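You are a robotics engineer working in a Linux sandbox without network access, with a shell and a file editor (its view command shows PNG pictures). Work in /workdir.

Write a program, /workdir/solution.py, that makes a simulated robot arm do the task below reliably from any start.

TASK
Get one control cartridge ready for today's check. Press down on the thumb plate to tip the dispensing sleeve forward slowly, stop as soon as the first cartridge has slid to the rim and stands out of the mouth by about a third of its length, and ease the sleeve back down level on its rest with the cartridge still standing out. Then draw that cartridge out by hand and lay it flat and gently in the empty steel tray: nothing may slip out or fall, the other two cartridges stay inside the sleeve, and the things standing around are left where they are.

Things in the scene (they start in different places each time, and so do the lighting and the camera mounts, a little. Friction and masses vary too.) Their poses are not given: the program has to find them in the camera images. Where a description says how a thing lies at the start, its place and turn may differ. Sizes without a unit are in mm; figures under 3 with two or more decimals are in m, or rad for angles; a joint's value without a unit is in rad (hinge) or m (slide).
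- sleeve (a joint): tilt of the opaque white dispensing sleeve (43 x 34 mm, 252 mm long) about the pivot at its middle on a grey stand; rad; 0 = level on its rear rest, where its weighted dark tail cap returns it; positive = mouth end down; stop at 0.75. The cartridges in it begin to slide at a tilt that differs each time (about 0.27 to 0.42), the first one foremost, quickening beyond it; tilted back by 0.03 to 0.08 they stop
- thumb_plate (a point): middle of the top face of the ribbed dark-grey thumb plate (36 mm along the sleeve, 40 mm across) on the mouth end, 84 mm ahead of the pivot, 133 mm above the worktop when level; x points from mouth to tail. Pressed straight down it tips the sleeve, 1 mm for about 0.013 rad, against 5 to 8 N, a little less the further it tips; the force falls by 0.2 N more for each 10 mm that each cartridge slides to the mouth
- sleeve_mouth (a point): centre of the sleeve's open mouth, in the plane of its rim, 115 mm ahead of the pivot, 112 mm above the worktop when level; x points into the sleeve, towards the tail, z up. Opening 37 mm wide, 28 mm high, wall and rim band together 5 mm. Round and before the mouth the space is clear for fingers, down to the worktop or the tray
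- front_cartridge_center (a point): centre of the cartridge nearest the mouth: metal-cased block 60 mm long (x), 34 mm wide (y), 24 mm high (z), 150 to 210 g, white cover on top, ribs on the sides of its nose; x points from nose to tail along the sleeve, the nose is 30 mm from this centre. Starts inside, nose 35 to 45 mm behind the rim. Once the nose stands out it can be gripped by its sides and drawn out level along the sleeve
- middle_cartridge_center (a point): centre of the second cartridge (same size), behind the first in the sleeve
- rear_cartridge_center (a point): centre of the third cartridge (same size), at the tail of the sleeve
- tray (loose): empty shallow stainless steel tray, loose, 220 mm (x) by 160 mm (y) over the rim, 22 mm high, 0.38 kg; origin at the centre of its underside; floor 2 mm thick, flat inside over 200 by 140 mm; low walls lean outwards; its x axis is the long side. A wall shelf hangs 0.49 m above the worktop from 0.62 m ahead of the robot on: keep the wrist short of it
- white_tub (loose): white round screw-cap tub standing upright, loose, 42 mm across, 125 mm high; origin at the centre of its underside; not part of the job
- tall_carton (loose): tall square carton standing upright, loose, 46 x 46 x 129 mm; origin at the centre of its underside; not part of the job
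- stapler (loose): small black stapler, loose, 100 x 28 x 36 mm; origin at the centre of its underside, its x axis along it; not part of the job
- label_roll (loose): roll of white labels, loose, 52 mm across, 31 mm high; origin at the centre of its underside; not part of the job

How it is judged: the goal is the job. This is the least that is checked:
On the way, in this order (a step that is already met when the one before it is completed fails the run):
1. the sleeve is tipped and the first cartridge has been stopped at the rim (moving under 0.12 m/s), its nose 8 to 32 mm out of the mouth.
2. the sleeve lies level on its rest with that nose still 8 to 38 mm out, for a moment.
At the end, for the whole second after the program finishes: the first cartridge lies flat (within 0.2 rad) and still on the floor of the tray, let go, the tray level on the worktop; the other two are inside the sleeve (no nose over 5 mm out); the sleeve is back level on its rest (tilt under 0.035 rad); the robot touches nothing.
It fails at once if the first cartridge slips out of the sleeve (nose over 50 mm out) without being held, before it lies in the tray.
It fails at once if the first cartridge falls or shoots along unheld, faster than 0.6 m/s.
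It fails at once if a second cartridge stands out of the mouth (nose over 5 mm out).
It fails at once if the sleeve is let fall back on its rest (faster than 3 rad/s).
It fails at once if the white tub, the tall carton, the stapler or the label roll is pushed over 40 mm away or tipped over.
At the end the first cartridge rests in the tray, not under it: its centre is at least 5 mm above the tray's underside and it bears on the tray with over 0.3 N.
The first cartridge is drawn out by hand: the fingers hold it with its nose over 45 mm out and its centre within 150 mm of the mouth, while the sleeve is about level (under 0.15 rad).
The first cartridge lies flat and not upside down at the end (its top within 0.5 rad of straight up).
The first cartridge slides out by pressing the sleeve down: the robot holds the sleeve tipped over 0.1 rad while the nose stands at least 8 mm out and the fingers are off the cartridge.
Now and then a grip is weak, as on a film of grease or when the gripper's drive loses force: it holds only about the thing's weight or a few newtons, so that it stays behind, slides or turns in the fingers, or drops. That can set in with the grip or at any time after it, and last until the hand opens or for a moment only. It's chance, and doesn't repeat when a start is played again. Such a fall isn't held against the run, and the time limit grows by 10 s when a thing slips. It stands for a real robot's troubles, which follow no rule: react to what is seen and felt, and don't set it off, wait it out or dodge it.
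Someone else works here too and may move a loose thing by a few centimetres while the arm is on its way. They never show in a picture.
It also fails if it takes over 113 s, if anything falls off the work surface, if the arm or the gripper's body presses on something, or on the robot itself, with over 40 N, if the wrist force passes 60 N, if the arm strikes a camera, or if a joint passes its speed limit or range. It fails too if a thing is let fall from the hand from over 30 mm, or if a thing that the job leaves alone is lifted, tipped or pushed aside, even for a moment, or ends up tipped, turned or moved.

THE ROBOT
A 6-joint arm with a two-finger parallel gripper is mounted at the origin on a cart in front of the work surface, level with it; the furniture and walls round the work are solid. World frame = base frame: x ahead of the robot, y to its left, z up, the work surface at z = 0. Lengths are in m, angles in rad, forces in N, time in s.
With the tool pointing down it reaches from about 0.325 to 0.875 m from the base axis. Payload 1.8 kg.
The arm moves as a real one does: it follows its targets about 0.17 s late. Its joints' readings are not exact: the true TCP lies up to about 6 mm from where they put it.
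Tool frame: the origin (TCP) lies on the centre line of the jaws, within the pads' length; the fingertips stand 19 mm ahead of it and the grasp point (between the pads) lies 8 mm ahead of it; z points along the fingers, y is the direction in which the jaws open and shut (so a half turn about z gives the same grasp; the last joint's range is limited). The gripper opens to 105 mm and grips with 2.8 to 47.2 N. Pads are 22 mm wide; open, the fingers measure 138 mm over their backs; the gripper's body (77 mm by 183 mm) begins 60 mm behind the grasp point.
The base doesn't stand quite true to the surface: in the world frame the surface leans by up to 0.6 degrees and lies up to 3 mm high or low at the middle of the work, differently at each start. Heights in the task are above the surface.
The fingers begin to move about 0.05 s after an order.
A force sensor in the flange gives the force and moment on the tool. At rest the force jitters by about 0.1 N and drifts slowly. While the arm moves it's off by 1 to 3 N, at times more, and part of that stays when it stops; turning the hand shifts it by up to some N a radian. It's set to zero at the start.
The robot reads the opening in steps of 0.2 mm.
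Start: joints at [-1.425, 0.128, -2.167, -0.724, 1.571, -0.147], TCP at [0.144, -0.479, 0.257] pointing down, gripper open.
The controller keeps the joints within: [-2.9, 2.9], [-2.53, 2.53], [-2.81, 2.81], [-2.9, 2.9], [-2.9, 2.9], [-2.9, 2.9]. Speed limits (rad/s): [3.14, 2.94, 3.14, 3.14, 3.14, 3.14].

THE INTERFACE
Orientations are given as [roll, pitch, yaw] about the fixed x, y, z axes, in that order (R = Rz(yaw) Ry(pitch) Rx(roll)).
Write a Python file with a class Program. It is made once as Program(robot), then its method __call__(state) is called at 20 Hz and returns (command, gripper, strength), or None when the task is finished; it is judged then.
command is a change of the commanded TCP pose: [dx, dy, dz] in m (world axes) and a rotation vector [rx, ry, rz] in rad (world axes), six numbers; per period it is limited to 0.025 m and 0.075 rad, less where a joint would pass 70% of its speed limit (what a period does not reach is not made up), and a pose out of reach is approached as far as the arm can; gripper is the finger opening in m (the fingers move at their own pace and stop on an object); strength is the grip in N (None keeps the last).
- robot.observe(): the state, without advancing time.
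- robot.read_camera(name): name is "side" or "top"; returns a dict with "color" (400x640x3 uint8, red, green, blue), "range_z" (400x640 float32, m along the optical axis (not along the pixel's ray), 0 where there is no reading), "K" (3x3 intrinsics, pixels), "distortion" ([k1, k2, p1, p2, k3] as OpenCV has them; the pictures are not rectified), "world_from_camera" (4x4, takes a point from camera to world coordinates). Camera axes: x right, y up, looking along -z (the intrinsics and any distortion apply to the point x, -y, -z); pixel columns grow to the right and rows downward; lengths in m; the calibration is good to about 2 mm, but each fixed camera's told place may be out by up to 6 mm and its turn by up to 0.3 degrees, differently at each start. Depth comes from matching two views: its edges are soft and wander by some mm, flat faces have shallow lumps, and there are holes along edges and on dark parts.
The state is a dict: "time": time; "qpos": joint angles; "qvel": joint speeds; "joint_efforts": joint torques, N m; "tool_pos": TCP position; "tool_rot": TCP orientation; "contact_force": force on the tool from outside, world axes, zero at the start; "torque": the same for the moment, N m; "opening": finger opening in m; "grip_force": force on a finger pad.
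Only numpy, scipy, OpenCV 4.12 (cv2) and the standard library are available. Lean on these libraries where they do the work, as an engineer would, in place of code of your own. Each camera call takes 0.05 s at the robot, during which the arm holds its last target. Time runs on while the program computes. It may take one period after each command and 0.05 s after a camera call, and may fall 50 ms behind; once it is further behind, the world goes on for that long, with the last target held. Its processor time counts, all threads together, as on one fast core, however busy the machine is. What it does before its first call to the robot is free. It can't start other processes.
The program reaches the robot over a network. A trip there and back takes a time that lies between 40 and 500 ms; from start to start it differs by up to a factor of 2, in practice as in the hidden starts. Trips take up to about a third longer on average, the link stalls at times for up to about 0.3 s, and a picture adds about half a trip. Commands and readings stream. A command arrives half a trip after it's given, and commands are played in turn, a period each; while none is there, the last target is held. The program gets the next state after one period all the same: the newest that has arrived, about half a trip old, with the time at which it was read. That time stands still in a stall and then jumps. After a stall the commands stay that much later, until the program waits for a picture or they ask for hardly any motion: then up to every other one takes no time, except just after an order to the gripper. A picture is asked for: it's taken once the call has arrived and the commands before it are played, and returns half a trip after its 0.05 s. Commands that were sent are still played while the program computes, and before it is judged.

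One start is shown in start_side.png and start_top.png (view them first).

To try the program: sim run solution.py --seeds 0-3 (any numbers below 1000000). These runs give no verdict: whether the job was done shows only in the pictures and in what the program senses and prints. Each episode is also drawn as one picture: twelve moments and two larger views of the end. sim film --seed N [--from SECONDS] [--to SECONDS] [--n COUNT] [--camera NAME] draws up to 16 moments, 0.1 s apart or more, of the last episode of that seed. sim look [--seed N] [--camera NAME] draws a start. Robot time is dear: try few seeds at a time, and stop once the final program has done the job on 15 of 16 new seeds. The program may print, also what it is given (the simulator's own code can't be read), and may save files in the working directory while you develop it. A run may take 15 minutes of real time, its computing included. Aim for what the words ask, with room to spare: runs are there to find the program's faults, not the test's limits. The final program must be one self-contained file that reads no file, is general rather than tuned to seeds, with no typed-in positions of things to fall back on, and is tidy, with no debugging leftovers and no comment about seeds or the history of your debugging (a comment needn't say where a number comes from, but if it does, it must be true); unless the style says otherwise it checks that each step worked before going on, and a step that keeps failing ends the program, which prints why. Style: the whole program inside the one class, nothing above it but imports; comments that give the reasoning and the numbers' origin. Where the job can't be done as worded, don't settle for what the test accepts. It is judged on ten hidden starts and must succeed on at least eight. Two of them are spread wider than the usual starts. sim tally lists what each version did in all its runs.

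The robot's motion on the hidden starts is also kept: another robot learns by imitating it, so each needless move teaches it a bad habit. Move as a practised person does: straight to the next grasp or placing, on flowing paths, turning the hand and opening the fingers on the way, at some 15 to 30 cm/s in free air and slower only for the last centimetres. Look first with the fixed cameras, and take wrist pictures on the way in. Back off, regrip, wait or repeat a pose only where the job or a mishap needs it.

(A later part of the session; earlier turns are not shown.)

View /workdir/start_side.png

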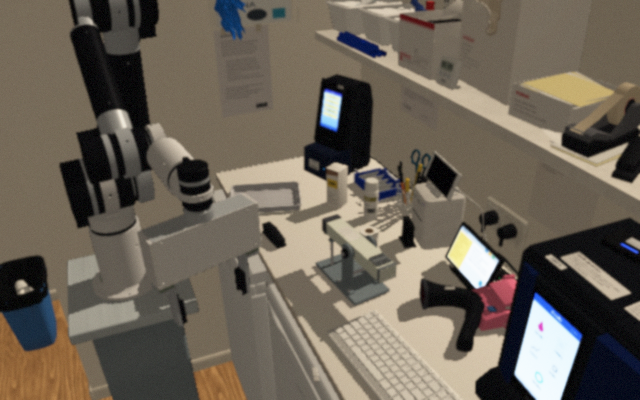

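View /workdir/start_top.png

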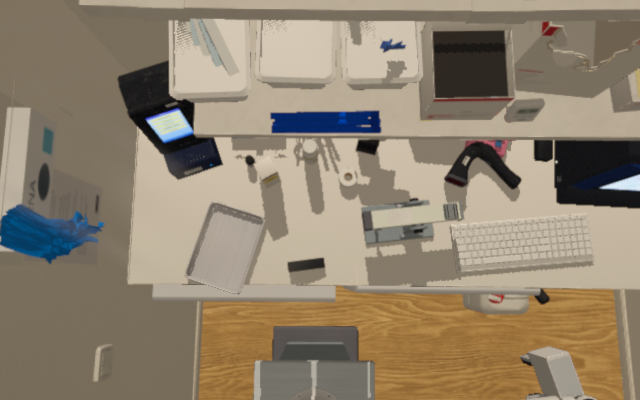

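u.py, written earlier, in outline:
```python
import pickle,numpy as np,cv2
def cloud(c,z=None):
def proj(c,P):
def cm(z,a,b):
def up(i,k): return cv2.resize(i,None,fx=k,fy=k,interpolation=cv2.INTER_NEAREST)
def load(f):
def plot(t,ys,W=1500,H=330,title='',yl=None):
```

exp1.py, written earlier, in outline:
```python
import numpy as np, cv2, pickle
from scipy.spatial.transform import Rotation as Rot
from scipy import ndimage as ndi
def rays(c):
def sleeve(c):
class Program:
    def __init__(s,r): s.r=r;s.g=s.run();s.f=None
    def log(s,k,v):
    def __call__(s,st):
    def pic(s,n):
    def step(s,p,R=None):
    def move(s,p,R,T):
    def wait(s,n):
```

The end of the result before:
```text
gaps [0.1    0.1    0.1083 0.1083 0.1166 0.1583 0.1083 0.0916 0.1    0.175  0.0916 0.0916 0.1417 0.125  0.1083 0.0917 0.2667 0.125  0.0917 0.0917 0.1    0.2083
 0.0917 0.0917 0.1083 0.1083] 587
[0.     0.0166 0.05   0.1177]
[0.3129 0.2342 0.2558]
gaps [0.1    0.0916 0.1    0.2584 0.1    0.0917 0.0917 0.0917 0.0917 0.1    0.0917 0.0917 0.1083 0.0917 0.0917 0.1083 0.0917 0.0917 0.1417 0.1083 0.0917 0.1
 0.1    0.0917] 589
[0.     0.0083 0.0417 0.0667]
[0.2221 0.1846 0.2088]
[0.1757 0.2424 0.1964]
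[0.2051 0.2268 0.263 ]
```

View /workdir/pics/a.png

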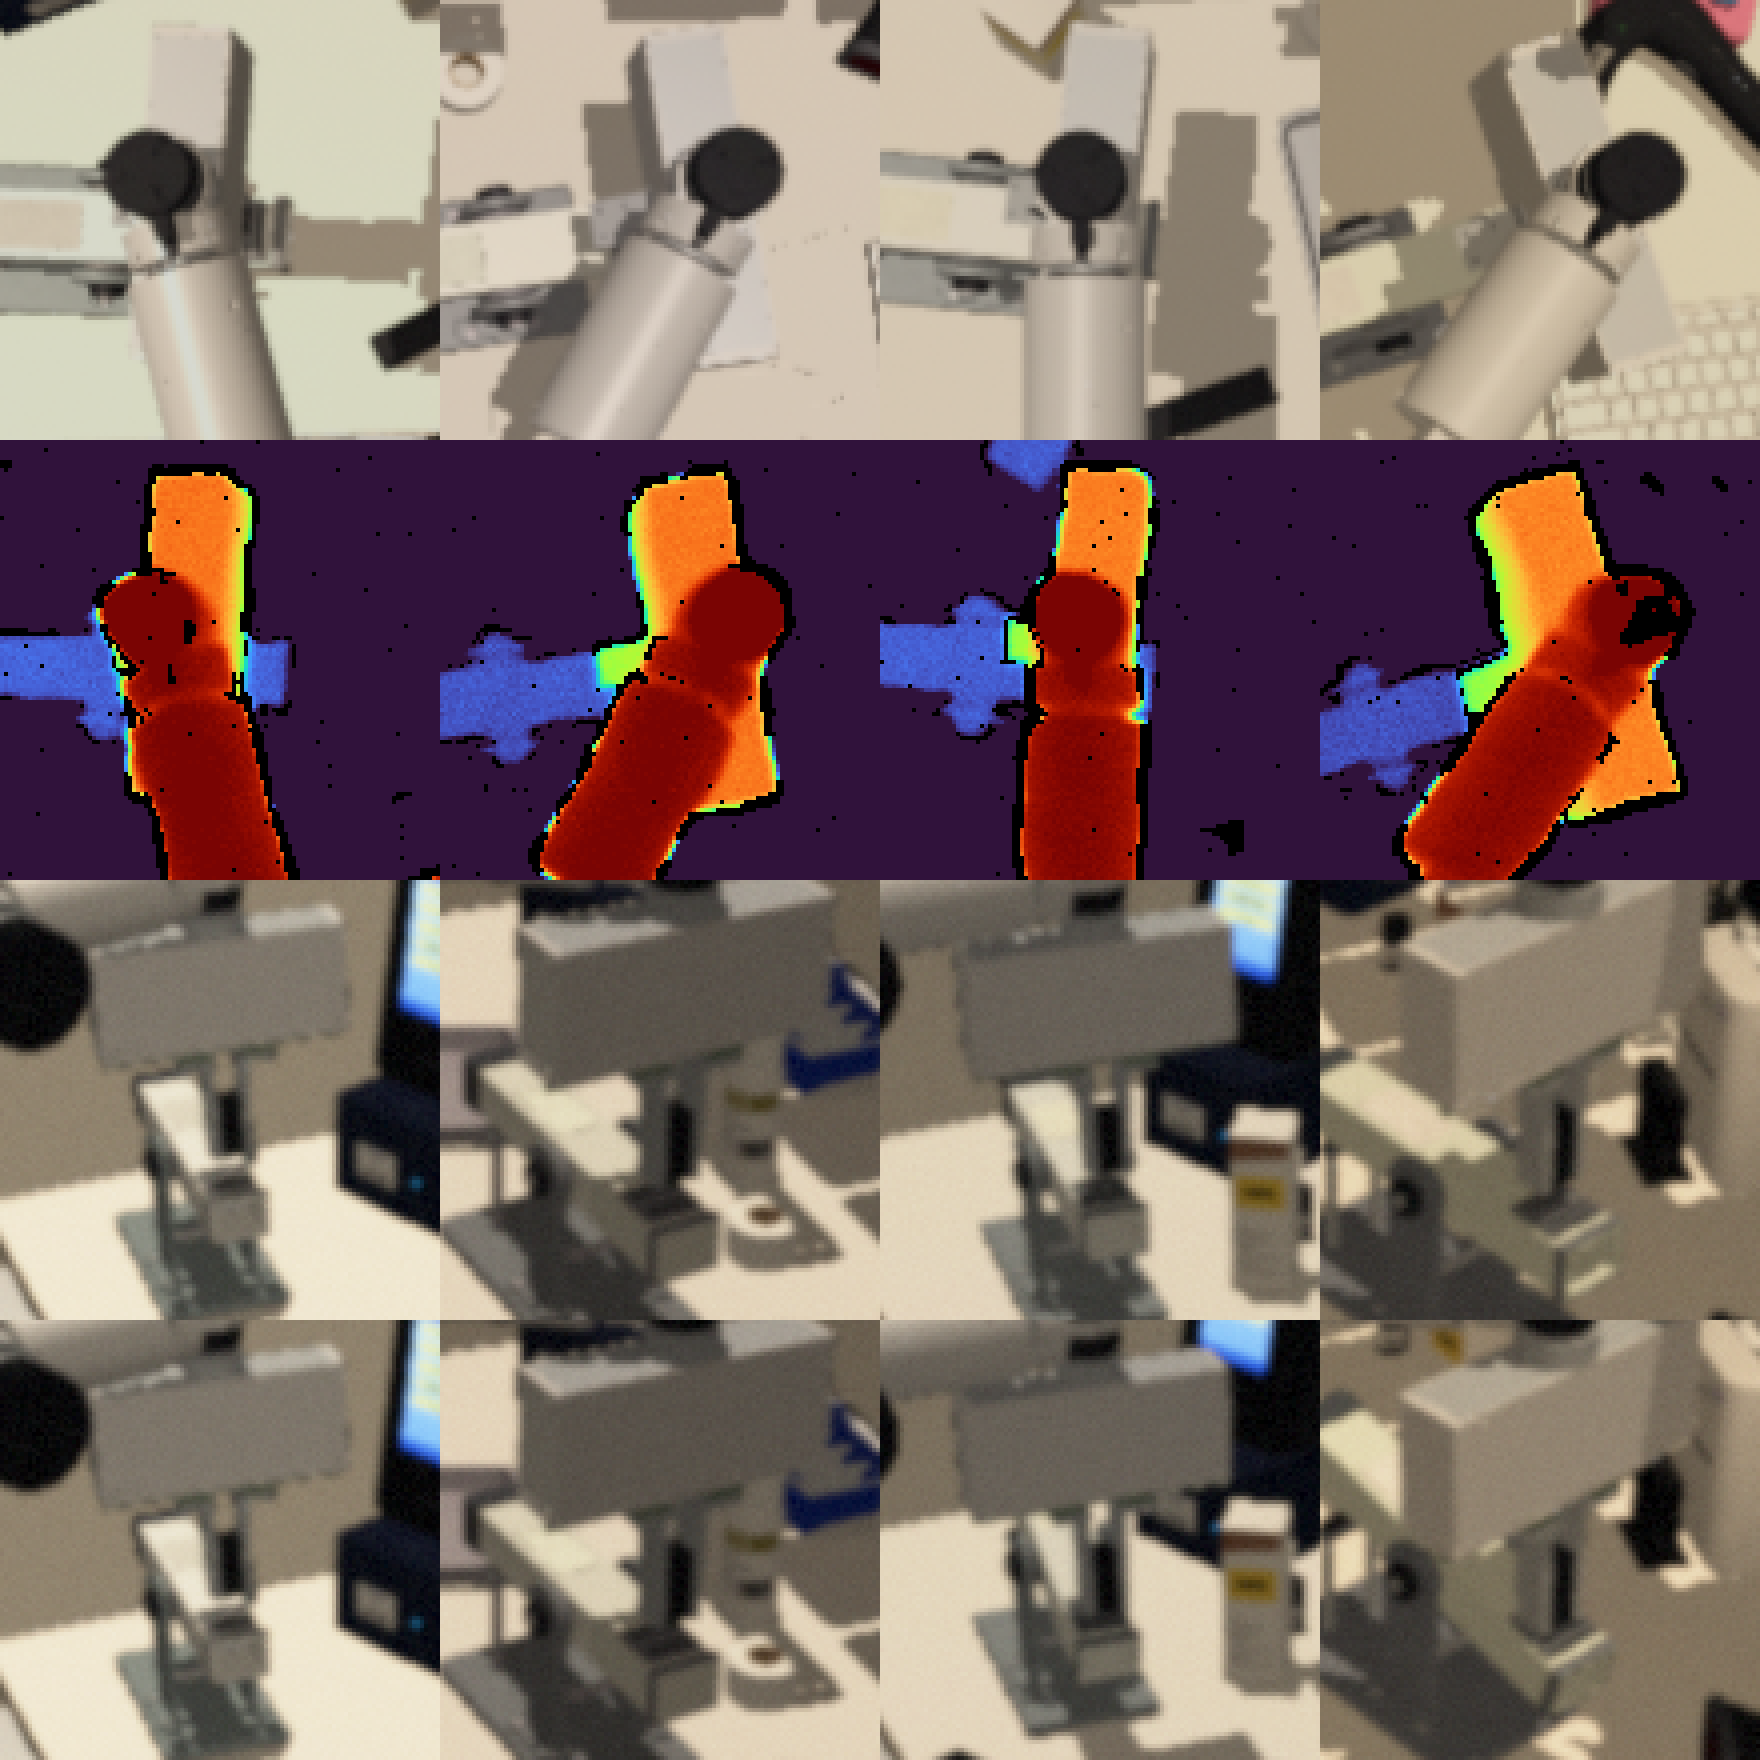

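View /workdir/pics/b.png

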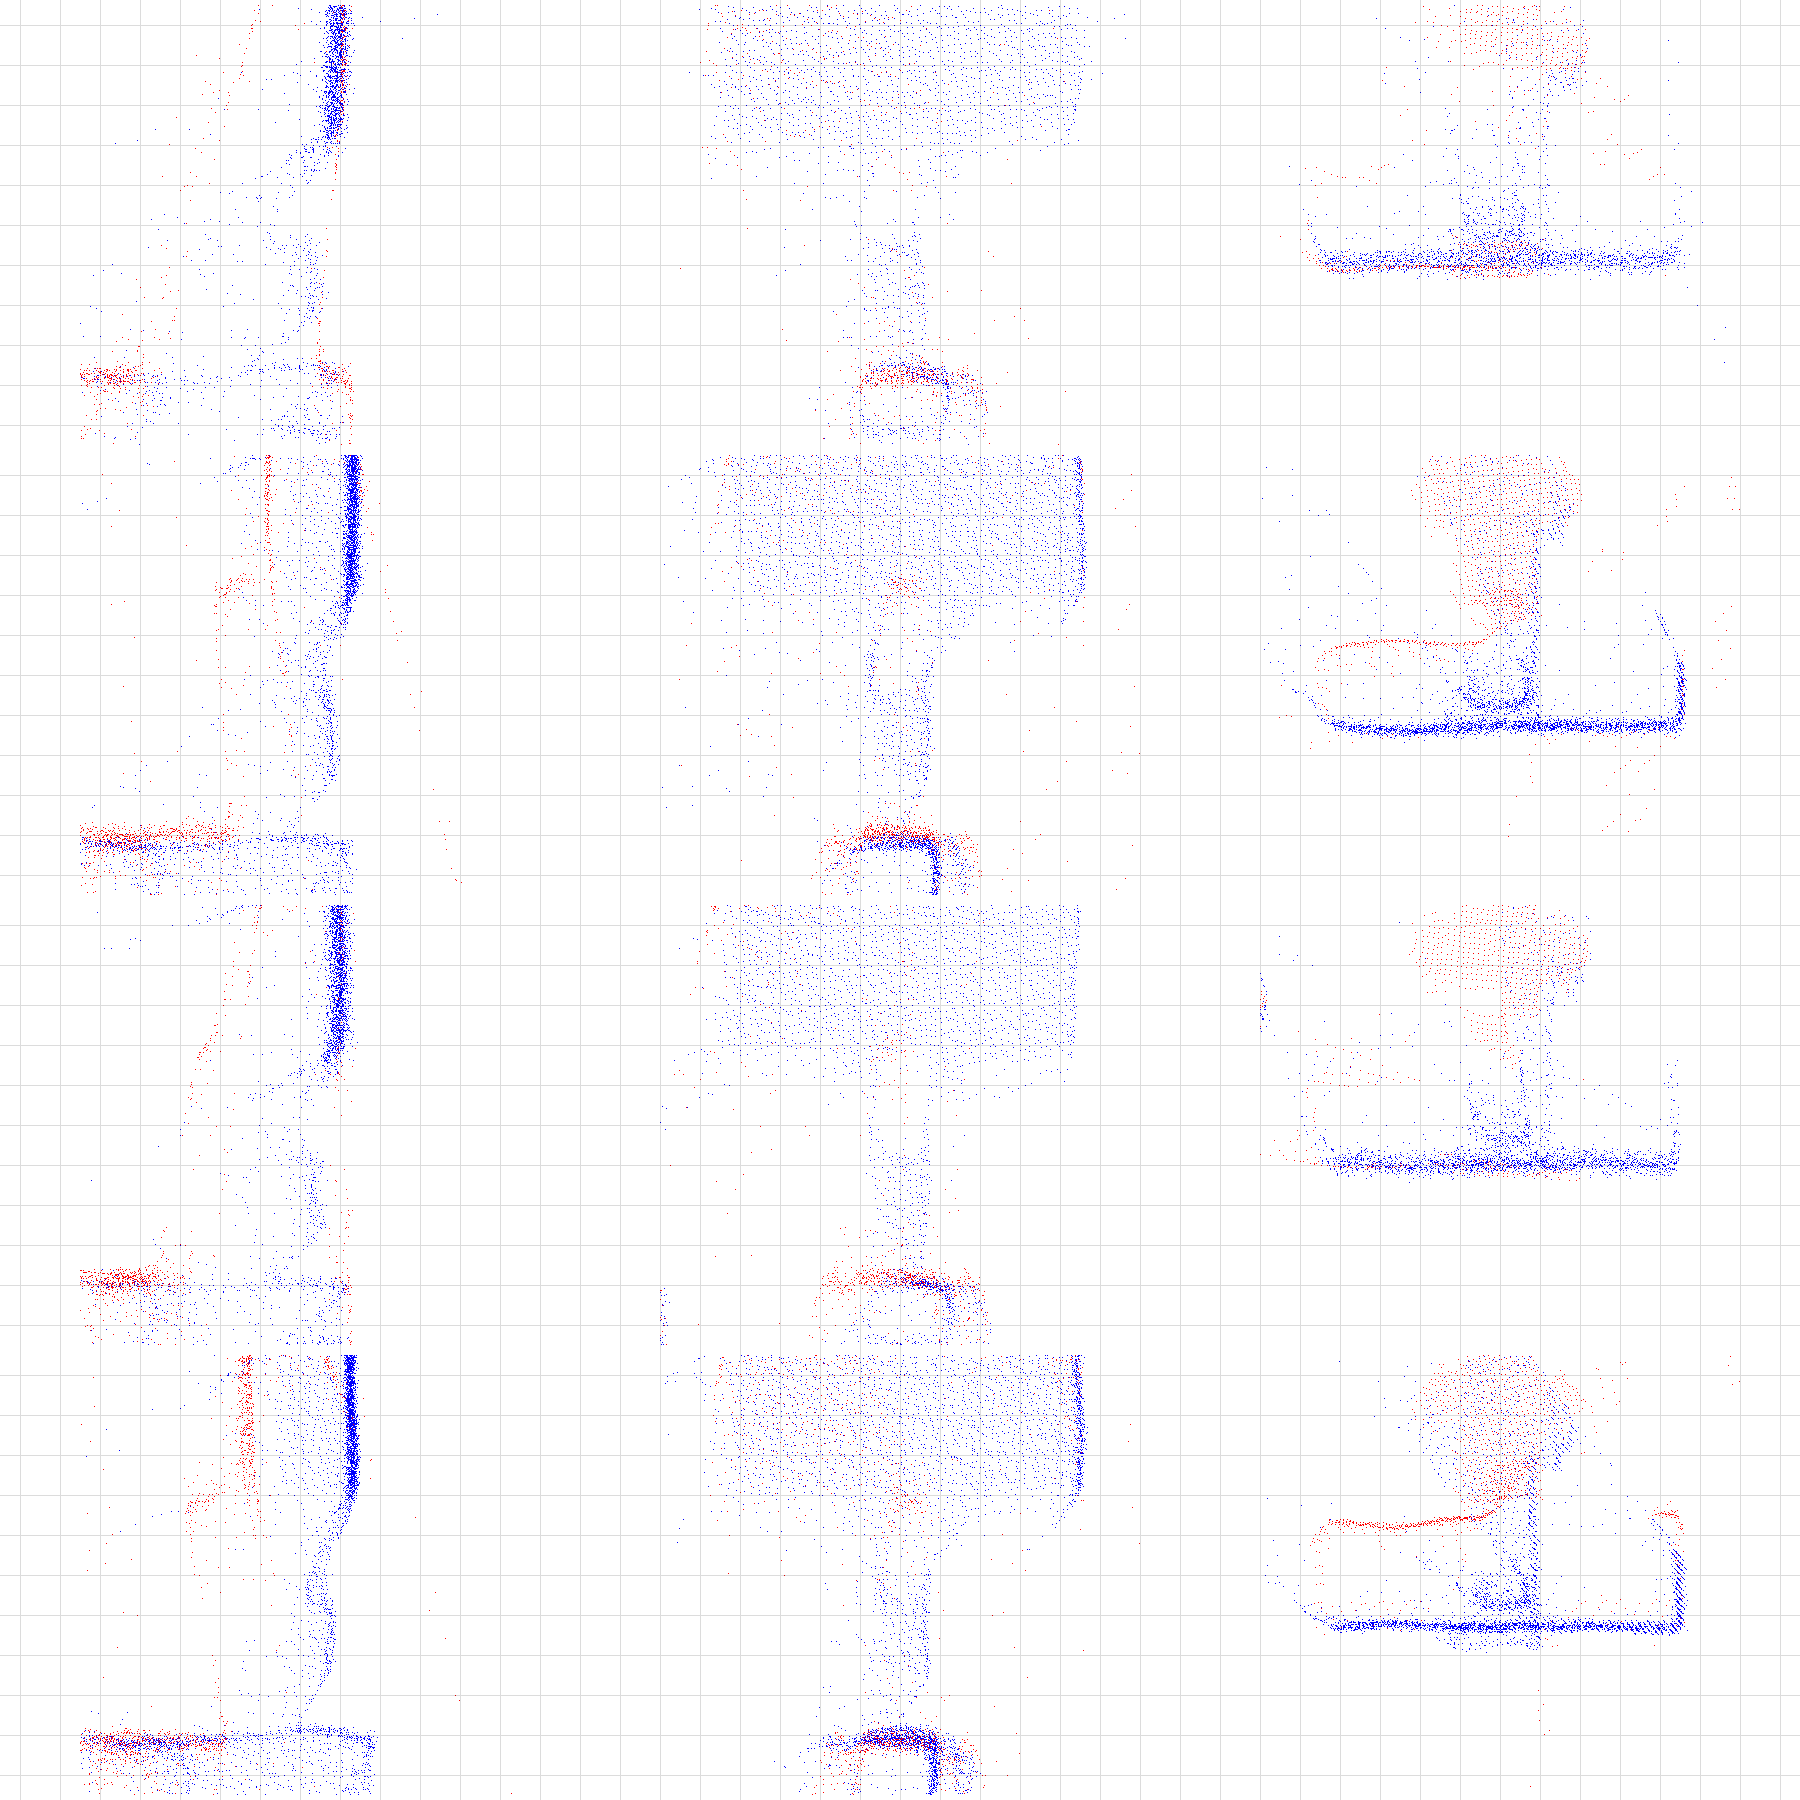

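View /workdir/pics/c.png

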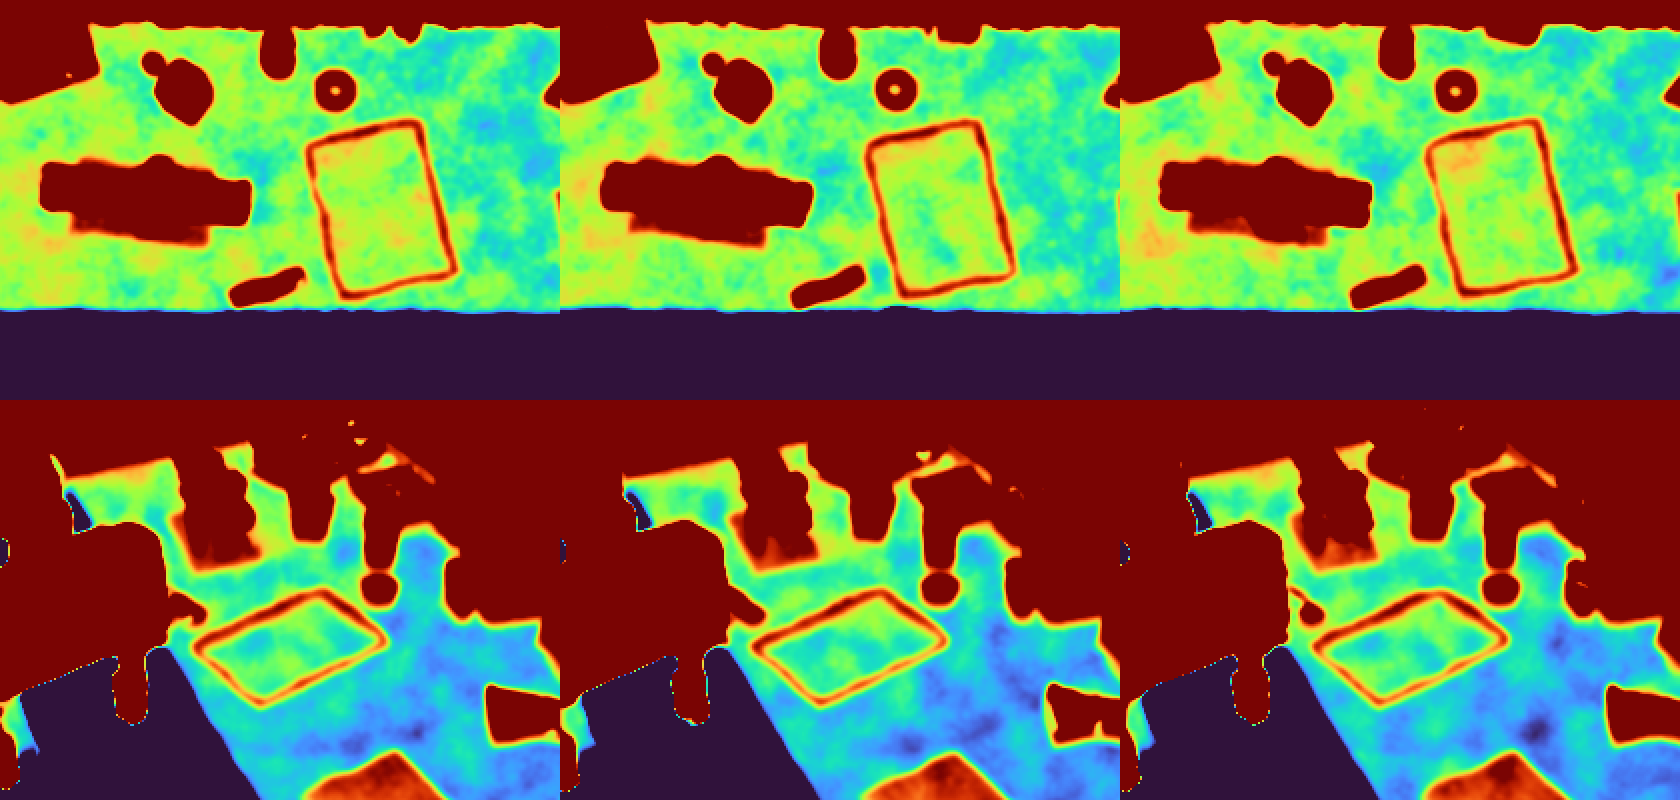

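```bash
cd /workdir; cat > v.py <<'E'
from u import *
import exp1
gx,gy=np.meshgrid(np.arange(-.16,.14,.00025),np.arange(-.07,.07,.00025));A=[];B=[];C=[];PP=[]
for i in range(8):
    d=pickle.load(open(f'data/s{i}.pkl','rb'))
    r=[exp1.sleeve(c) for c in d['top']];pv,a,pl=[np.mean([x[j] for x in r],0) for j in range(3)];b=np.array([-a[1],a[0]])
    xy=pv+gx.reshape(-1,1)*a+gy.reshape(-1,1)*b
    m=[proj(d['top'][0],np.c_[xy,xy@pl[:2]+pl[2]+h]).reshape(*gx.shape,2).astype('f4') for h in(.13,.01)]
    for c in d['top']:
        A.append(cv2.remap(c['color'],m[0],None,1));C.append(cv2.remap(c['color'],m[1],None,1))
        P=cloud(c);B.append(cv2.remap(P[...,2]-P[...,:2]@pl[:2]-pl[2],m[0],None,0))
    if i==0: print((d['top'][0]['range_z'][208:240,225:233]*1000).astype(int).T)
o=[np.mean(A,0).astype('u1'),cm(np.nanmean(B,0),0,.15),np.mean(C,0).astype('u1')]
B=np.nanmean(B,0);print(B[280,::16]);print(B[::8,350]);print(B[::8,640])
for im in o: im[40::80,::4]=0;im[::4,::80]=0
cv2.imwrite('pics/a.png',np.vstack(o))
E
python3 v.py | tail -22; sim look --seed 1 --camera side
```

View /workdir/pics/a.png

```text
(array([0.5466, 0.1471]), array([-0.0744, -0.9972]), array([-0.0095, -0.002 ,  0.0006])) 0.2456627168203232
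(array([ 0.5292, -0.2192]), array([ 0.0093, -1.    ]), array([-0.0024,  0.0094, -0.0019])) 0.24845726572890392
(array([ 0.5296, -0.2191]), array([ 0.0103, -0.9999]), array([-0.0017,  0.0097, -0.002 ])) 0.2465403108619543
(array([ 0.5295, -0.2207]), array([ 0.0169, -0.9999]), array([-0.001 ,  0.0095, -0.0026])) 0.24740025646282177
(array([0.5361, 0.1924]), array([ 0.0427, -0.9991]), array([-0.0034, -0.0009,  0.0066])) 0.24674855672246251
(array([0.5353, 0.1924]), array([ 0.042 , -0.9991]), array([-0.0049, -0.0012,  0.0074])) 0.2458939509965496
(array([0.5357, 0.193 ]), array([ 0.0452, -0.999 ]), array([-0.0048, -0.0009,  0.0074])) 0.247242207811628
(array([ 0.4723, -0.1299]), array([-0.0097, -1.    ]), array([ 0.0101,  0.0106, -0.0056])) 0.2496060208033523
(array([ 0.4716, -0.1288]), array([-0.0096, -1.    ]), array([ 0.0101,  0.0104, -0.0055])) 0.24743334466324043
(array([ 0.4719, -0.1292]), array([-0.0117, -0.9999]), array([ 0.009 ,  0.0103, -0.005 ])) 0.24816315138033085
[-0.0002  0.0005 -0.0002  0.0005  0.0042  0.0208  0.1141  0.128   0.131   0.1309  0.1309  0.1298  0.1291  0.1283  0.1278  0.1281  0.1282  0.1281  0.1283
  0.1281  0.1289  0.1295  0.1293  0.1296  0.1293  0.1296  0.1294  0.129   0.13    0.1297  0.1293  0.1301  0.1284  0.1298  0.1295  0.1291  0.1287  0.1297
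  0.129   0.1288  0.1291  0.129   0.1286  0.1291  0.1281  0.1285  0.1281  0.1288  0.1286  0.128   0.1285  0.1292  0.1291  0.1293  0.1287  0.1278  0.1288
  0.132   0.1324  0.1332  0.1324  0.1322  0.1325  0.1338  0.1325  0.1333  0.1289  0.129   0.119   0.0916  0.0185  0.0012  0.0018  0.0017  0.0014 -0.0009]
[-0.0001 -0.0013 -0.0004 -0.0002  0.0021  0.0035  0.0046  0.005   0.0071  0.0083  0.0107  0.0114  0.0106  0.011   0.0114  0.0113  0.0114  0.0121  0.0118
  0.0146  0.0164  0.023   0.0322  0.0669  0.0997  0.1179  0.1209  0.1281  0.1283  0.1289  0.1296  0.1311  0.13    0.1292  0.1297  0.1289  0.1285  0.1296
  0.1285  0.1282  0.1292  0.1283  0.1287  0.1274  0.1252  0.1168  0.1054  0.0451  0.0305  0.0186  0.0144  0.0108  0.0098  0.0081  0.0048  0.0037  0.0022
  0.0005 -0.001  -0.0012 -0.0012 -0.0003 -0.0001 -0.0006 -0.0006 -0.0012 -0.0011 -0.0007 -0.0007 -0.0014]
[-0.0014  0.0005 -0.0007  0.0013  0.0016  0.0034  0.0039  0.0081  0.0114  0.0197  0.0292  0.0423  0.0797  0.0983  0.1141  0.1208  0.1234  0.1254  0.1291
  0.1292  0.129   0.1284  0.1258  0.1264  0.1269  0.127   0.1281  0.1287  0.1278  0.1281  0.1292  0.1294  0.1289  0.1289  0.1289  0.1291  0.1296  0.1293
  0.1293  0.13    0.1287  0.1294  0.1294  0.129   0.1286  0.1271  0.1277  0.1259  0.1254  0.1254  0.1277  0.1299  0.1295  0.128   0.1255  0.1157  0.1088
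  0.0889  0.0361  0.0162  0.0092  0.002   0.0002 -0.0005 -0.0008 -0.0012 -0.0007 -0.0005 -0.0009 -0.    ]
picture: /workdir/pics/look_1.png
```

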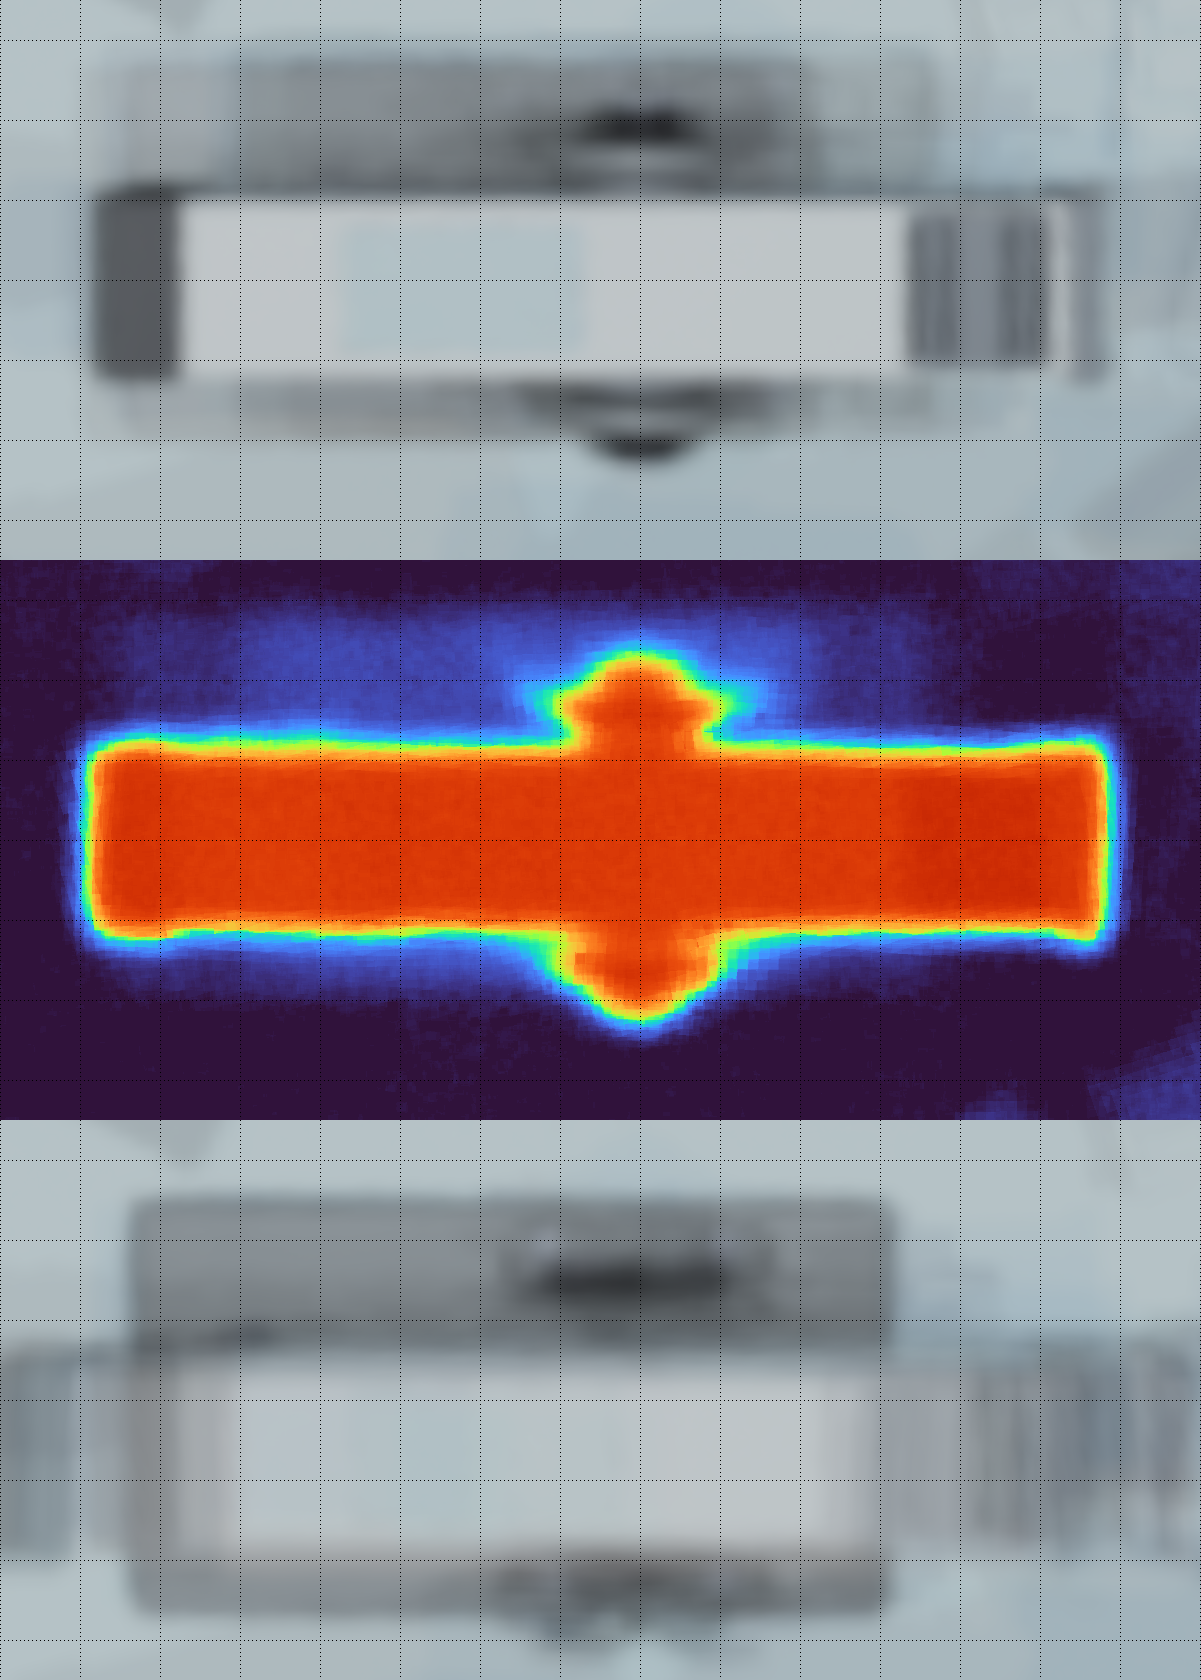

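```bash
cd /workdir; cat > fit.py <<'E'
from u import *
import exp1,time
from scipy.spatial.transform import Rotation as Rot
from scipy.optimize import least_squares
B=lambda *b:np.array(b,float).reshape(-1,3,2)/1000
TUBE=B([-137,-115,-23.5,23.5,-19,19],[-115,60,-21.5,21.5,-17,17],[60,115,-21.5,21.5,14,17],[60,115,-21.5,21.5,-17,-14],[60,115,18.5,21.5,-17,17],[60,115,-21.5,-18.5,-17,17],[66,102,-20,20,17,21],
 [108,115,-23.5,23.5,14,19],[108,115,-23.5,23.5,-19,-14],[108,115,18.5,23.5,-19,19],[108,115,-23.5,-18.5,-19,19],[-18,18,-36,36,-18,16],[-11,11,-44,44,-11,13])
HAND=B([-21.5,21.5,-91.5,91.5,-155,-80])
def render(boxes,R,t,eye,rays):
    o=((eye-t)@R).astype('f4');inv=1/(R.T.astype('f4')@rays.reshape(-1,3).T)
    z=np.full(inv.shape[1],np.inf,'f4')
    for b in boxes.astype('f4'):
        a=(b[:,0]-o)[:,None]*inv;c=(b[:,1]-o)[:,None]*inv
        n=np.minimum(a,c).max(0);f=np.maximum(a,c).min(0)
        z=np.where((n<f)&(n<z),n,z)
    return z.reshape(rays.shape[:2])
def fit(c,model,x0,bg=None,show=None,blur=.7):
    boxes,R,t=model(x0);lo=boxes[:,:,0].min(0);hi=boxes[:,:,1].max(0)
    cs=np.array(np.meshgrid(*zip(lo-.015,hi+.015))).reshape(3,-1).T@R.T+t;px=proj(c,cs)
    (u0,v0),(u1,v1)=px.min(0).astype(int),px.max(0).astype(int)+1;s=np.s_[v0:v1,u0:u1]
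    rays=c['rays'][s].astype('f4');fine=cv2.resize(rays,None,fx=2,fy=2);eye=c['world_from_camera'][:3,3];z=c['range_z'][s]
    back=(-eye[2]/rays[...,2]).astype('f4')
    if bg is not None: back=np.where(bg[s]>0,bg[s],back)
    back=cv2.resize(back,None,fx=2,fy=2)
    def draw(x):
        d=np.minimum(render(*model(x),eye,fine),back)
        return cv2.GaussianBlur(cv2.resize(d,z.shape[::-1],interpolation=cv2.INTER_AREA),(0,0),blur)
    x=np.array(x0,float)
    for it in range(10):
        d=draw(x);g=np.hypot(*np.gradient(d));sig=np.hypot(.004,cv2.dilate(g,np.ones((3,3)))*.7)
        r=(z-d)/sig;w=(z>0)/np.sqrt(1+(r/2.5)**2)
        J=np.stack([((draw(x+e)-draw(x-e))/2/sig*w).ravel() for e in np.eye(len(x))],1)
        dx=np.linalg.solve(J.T@J+.01*np.eye(len(x)),J.T@(r*w).ravel());x+=dx*1.3
        if abs(dx).max()<.1:break
    if show is not None: show.append(cv2.resize(cm(np.where(z>0,z-d,np.nan),-.03,.03),(400,300),interpolation=0))
    return x,it
if __name__=='__main__':
  o=[]
  for k in (35704,36071,37375,38487):
    L=load(f'data/e_0.{k}.pkl');pv,a,pl=[v for n,v in L if n=='sl'][0];yaw=np.arctan2(a[1],a[0]);Rs=Rot.from_euler('z',yaw).as_matrix();p=np.r_[pv,.112];sh=[]
    for n in('top','side'):
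        C=[v for m,v in L if m==n][:2];r=exp1.rays(C[0])
        for c in C:c['rays']=r
        t=time.time()
        xs,i=fit(C[0],lambda x:(TUBE,Rot.from_euler('z',yaw+x[3]*.01).as_matrix(),p+Rs@x[:3]*1e-3),np.zeros(4),show=sh)
        st=C[1]['st'];Rh=Rot.from_euler('xyz',st['tool_rot']).as_matrix()
        xh,j=fit(C[1],lambda x:(HAND,Rh,st['tool_pos']+Rs@x*1e-3),np.zeros(3),C[0]['range_z'],show=sh)
        print(k,n,xs,xh,i,j,'rel',xs[:3]-xh,time.time()-t)
    o.append(np.hstack(sh))
  cv2.imwrite('pics/a.png',np.vstack(o))
E
python3 fit.py
```

View /workdir/pics/a.png

```text
35704 top [0.7031 0.8296 4.1458 0.1164] [ 2.1804 -3.8197 15.5953] 2 9 rel [ -1.4774   4.6493 -11.4495] 0.09815788269042969
35704 side [-4.4317 -2.6839  5.73    4.0945] [-3.1015 -3.0363  8.7465] 9 9 rel [-1.3302  0.3524 -3.0164] 0.08760523796081543
36071 top [-1.5426  1.0904 -1.4988  0.546 ] [ 3.2241 -4.4485  9.1551] 2 5 rel [ -4.7667   5.5389 -10.654 ] 0.054009199142456055
36071 side [-0.5473  4.6598 -5.3829  1.0536] [4.8996 0.6328 0.1885] 3 3 rel [-5.4469  4.027  -5.5714] 0.07071042060852051
37375 top [1.6501 0.6705 2.9969 0.1233] [  2.8153 -12.5158  60.4877] 2 9 rel [ -1.1652  13.1863 -57.4908] 0.05878138542175293
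37375 side [-1.3091 -3.1819 -0.7073  0.4511] [-1.8894  0.0647 -0.4915] 3 9 rel [ 0.5802 -3.2466 -0.2158] 0.05069875717163086
38487 top [ 0.5045  0.3441 -3.7212 -0.0743] [-7.8338 -1.2495  2.3008] 2 4 rel [ 8.3383  1.5936 -6.022 ] 0.07045865058898926
38487 side [12.3414  6.3538 -3.8189 -2.0838] [4.2705 1.3967 1.3735] 5 3 rel [ 8.0709  4.9571 -5.1924] 0.1434786319732666
```

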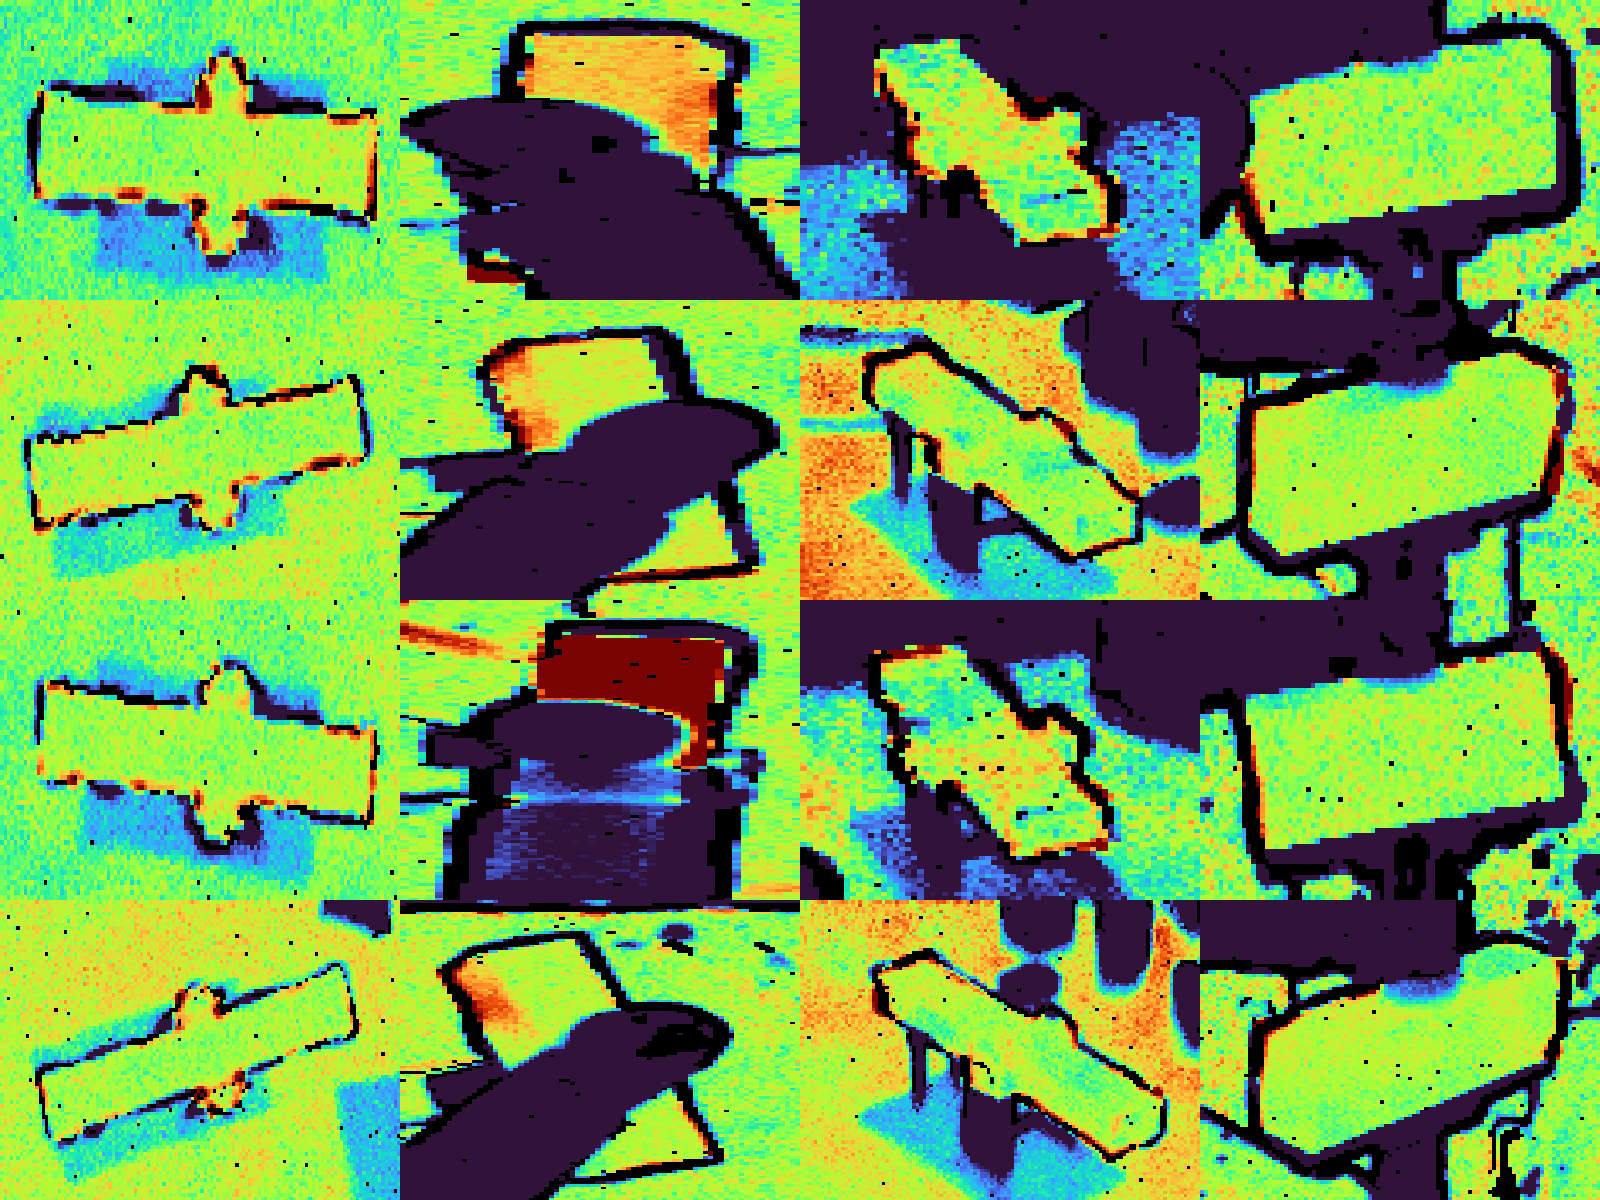

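```bash
cd /workdir; python3 - <<'E'
s=open('fit.py').read()
s=s.replace("""    back=(-eye[2]/rays[...,2]).astype('f4')
    if bg is not None: back=np.where(bg[s]>0,bg[s],back)
""","""    q=(rays*z[...,None]+eye-t)@R;own=((q>lo-.014)&(q<hi+.014)).all(-1)
    zone=ndi.binary_dilation(own,iterations=3)
    back=z[tuple(ndi.distance_transform_edt(zone|(z==0),return_distances=False,return_indices=True))]
    near=z[tuple(ndi.distance_transform_edt(~own,return_distances=False,return_indices=True))]
    use=(z>0)&~ndi.binary_dilation(~own&(z>0)&(back<near+.03),iterations=2)
    back=np.maximum(back,near+.03)
""").replace("w=(z>0)/np.sqrt(1+(r/2.5)**2)","w=use/np.sqrt(1+(r/2.)**2)").replace("np.where(z>0,z-d","np.where(use,z-d").replace("import exp1,time","import exp1,time\nfrom scipy import ndimage as ndi").replace("lo-.015,hi+.015","lo-.02,hi+.02")
s=s[:s.index("if __name__")]+'''if __name__=='__main__':
  o=[]
  for k in (35704,36071,37375,38487):
    L=load(f'data/e_0.{k}.pkl');pv,a,pl=[v for n,v in L if n=='sl'][0];yaw=np.arctan2(a[1],a[0]);Rs=Rot.from_euler('z',yaw).as_matrix();p=np.r_[pv,.112];sh=[]
    for n in('top','side'):
        C=[v for m,v in L if m==n][:2];r=exp1.rays(C[0])
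        for c in C:c['rays']=r
        xs,i=fit(C[0],lambda x:(TUBE,Rs,p+Rs@x[:3]*1e-3),np.zeros(3),show=sh)
        st=C[1]['st'];Rh=Rot.from_euler('xyz',st['tool_rot']).as_matrix()
        xh,j=fit(C[1],lambda x:(HAND,Rh,st['tool_pos']+Rs@x*1e-3),np.zeros(3),show=sh)
        xd,_=fit(C[1],lambda x:(HAND+B([-x[3],x[3],-x[4],x[4],0,x[5]]),Rh,st['tool_pos']+Rs@x[:3]*1e-3),np.r_[xh,0,0,0])
        print(k,n,xs.round(1),xh.round(1),i,j,'rel',(xs[:3]-xh).round(1),'dims',xd.round(1))
    o.append(np.hstack(sh))
  cv2.imwrite('pics/a.png',np.vstack(o))
'''
s=s.replace("-155,-80]","-157,-76]")
open('fit.py','w').write(s)
E
python3 fit.py
```

View /workdir/pics/a.png

```text
35704 top [0.7 1.  4.1] [0.1 3.4 4.2] 2 9 rel [ 0.6 -2.4 -0.1] dims [-0.8  5.5  4.2  0.6 -2.9  7.5]
35704 side [-3.4 -1.5  5.6] [-3.2  1.4  4.6] 3 5 rel [-0.3 -2.9  1.1] dims [-6.3  2.2  7.6  2.8 -0.1  9.9]
36071 top [-1.8  1.2 -1.5] [ 5.6 -3.3  3.4] 3 4 rel [-7.3  4.5 -4.9] dims [ 6.  -2.8  3.4  0.5 -1.4  8.1]
36071 side [-0.5  5.1 -5.3] [ 4.7  0.8 -1.1] 3 2 rel [-5.1  4.3 -4.1] dims [ 4.   0.3 -0.7  0.6 -1.   5.2]
37375 top [1.6 0.8 3. ] [-0.7  4.2  0.6] 2 3 rel [ 2.4 -3.4  2.3] dims [-1.2  9.7  0.6  0.7 -5.6 20.6]
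37375 side [-1.3 -3.  -0.8] [-1.9  0.3 -1.9] 3 9 rel [ 0.6 -3.3  1. ] dims [-2.8  0.9 -0.5  0.6 -0.8  7.8]
38487 top [ 0.6  0.4 -3.7] [-5.2 -0.9 -1.5] 2 3 rel [ 5.8  1.3 -2.2] dims [-5.8 -1.4 -1.4 -1.   0.9  6.1]
38487 side [12.   6.4 -3.7] [ 4.2  1.6 -0.4] 6 3 rel [ 7.8  4.7 -3.3] dims [ 3.7  1.1 -0.1  0.4 -0.8  5.1]
```

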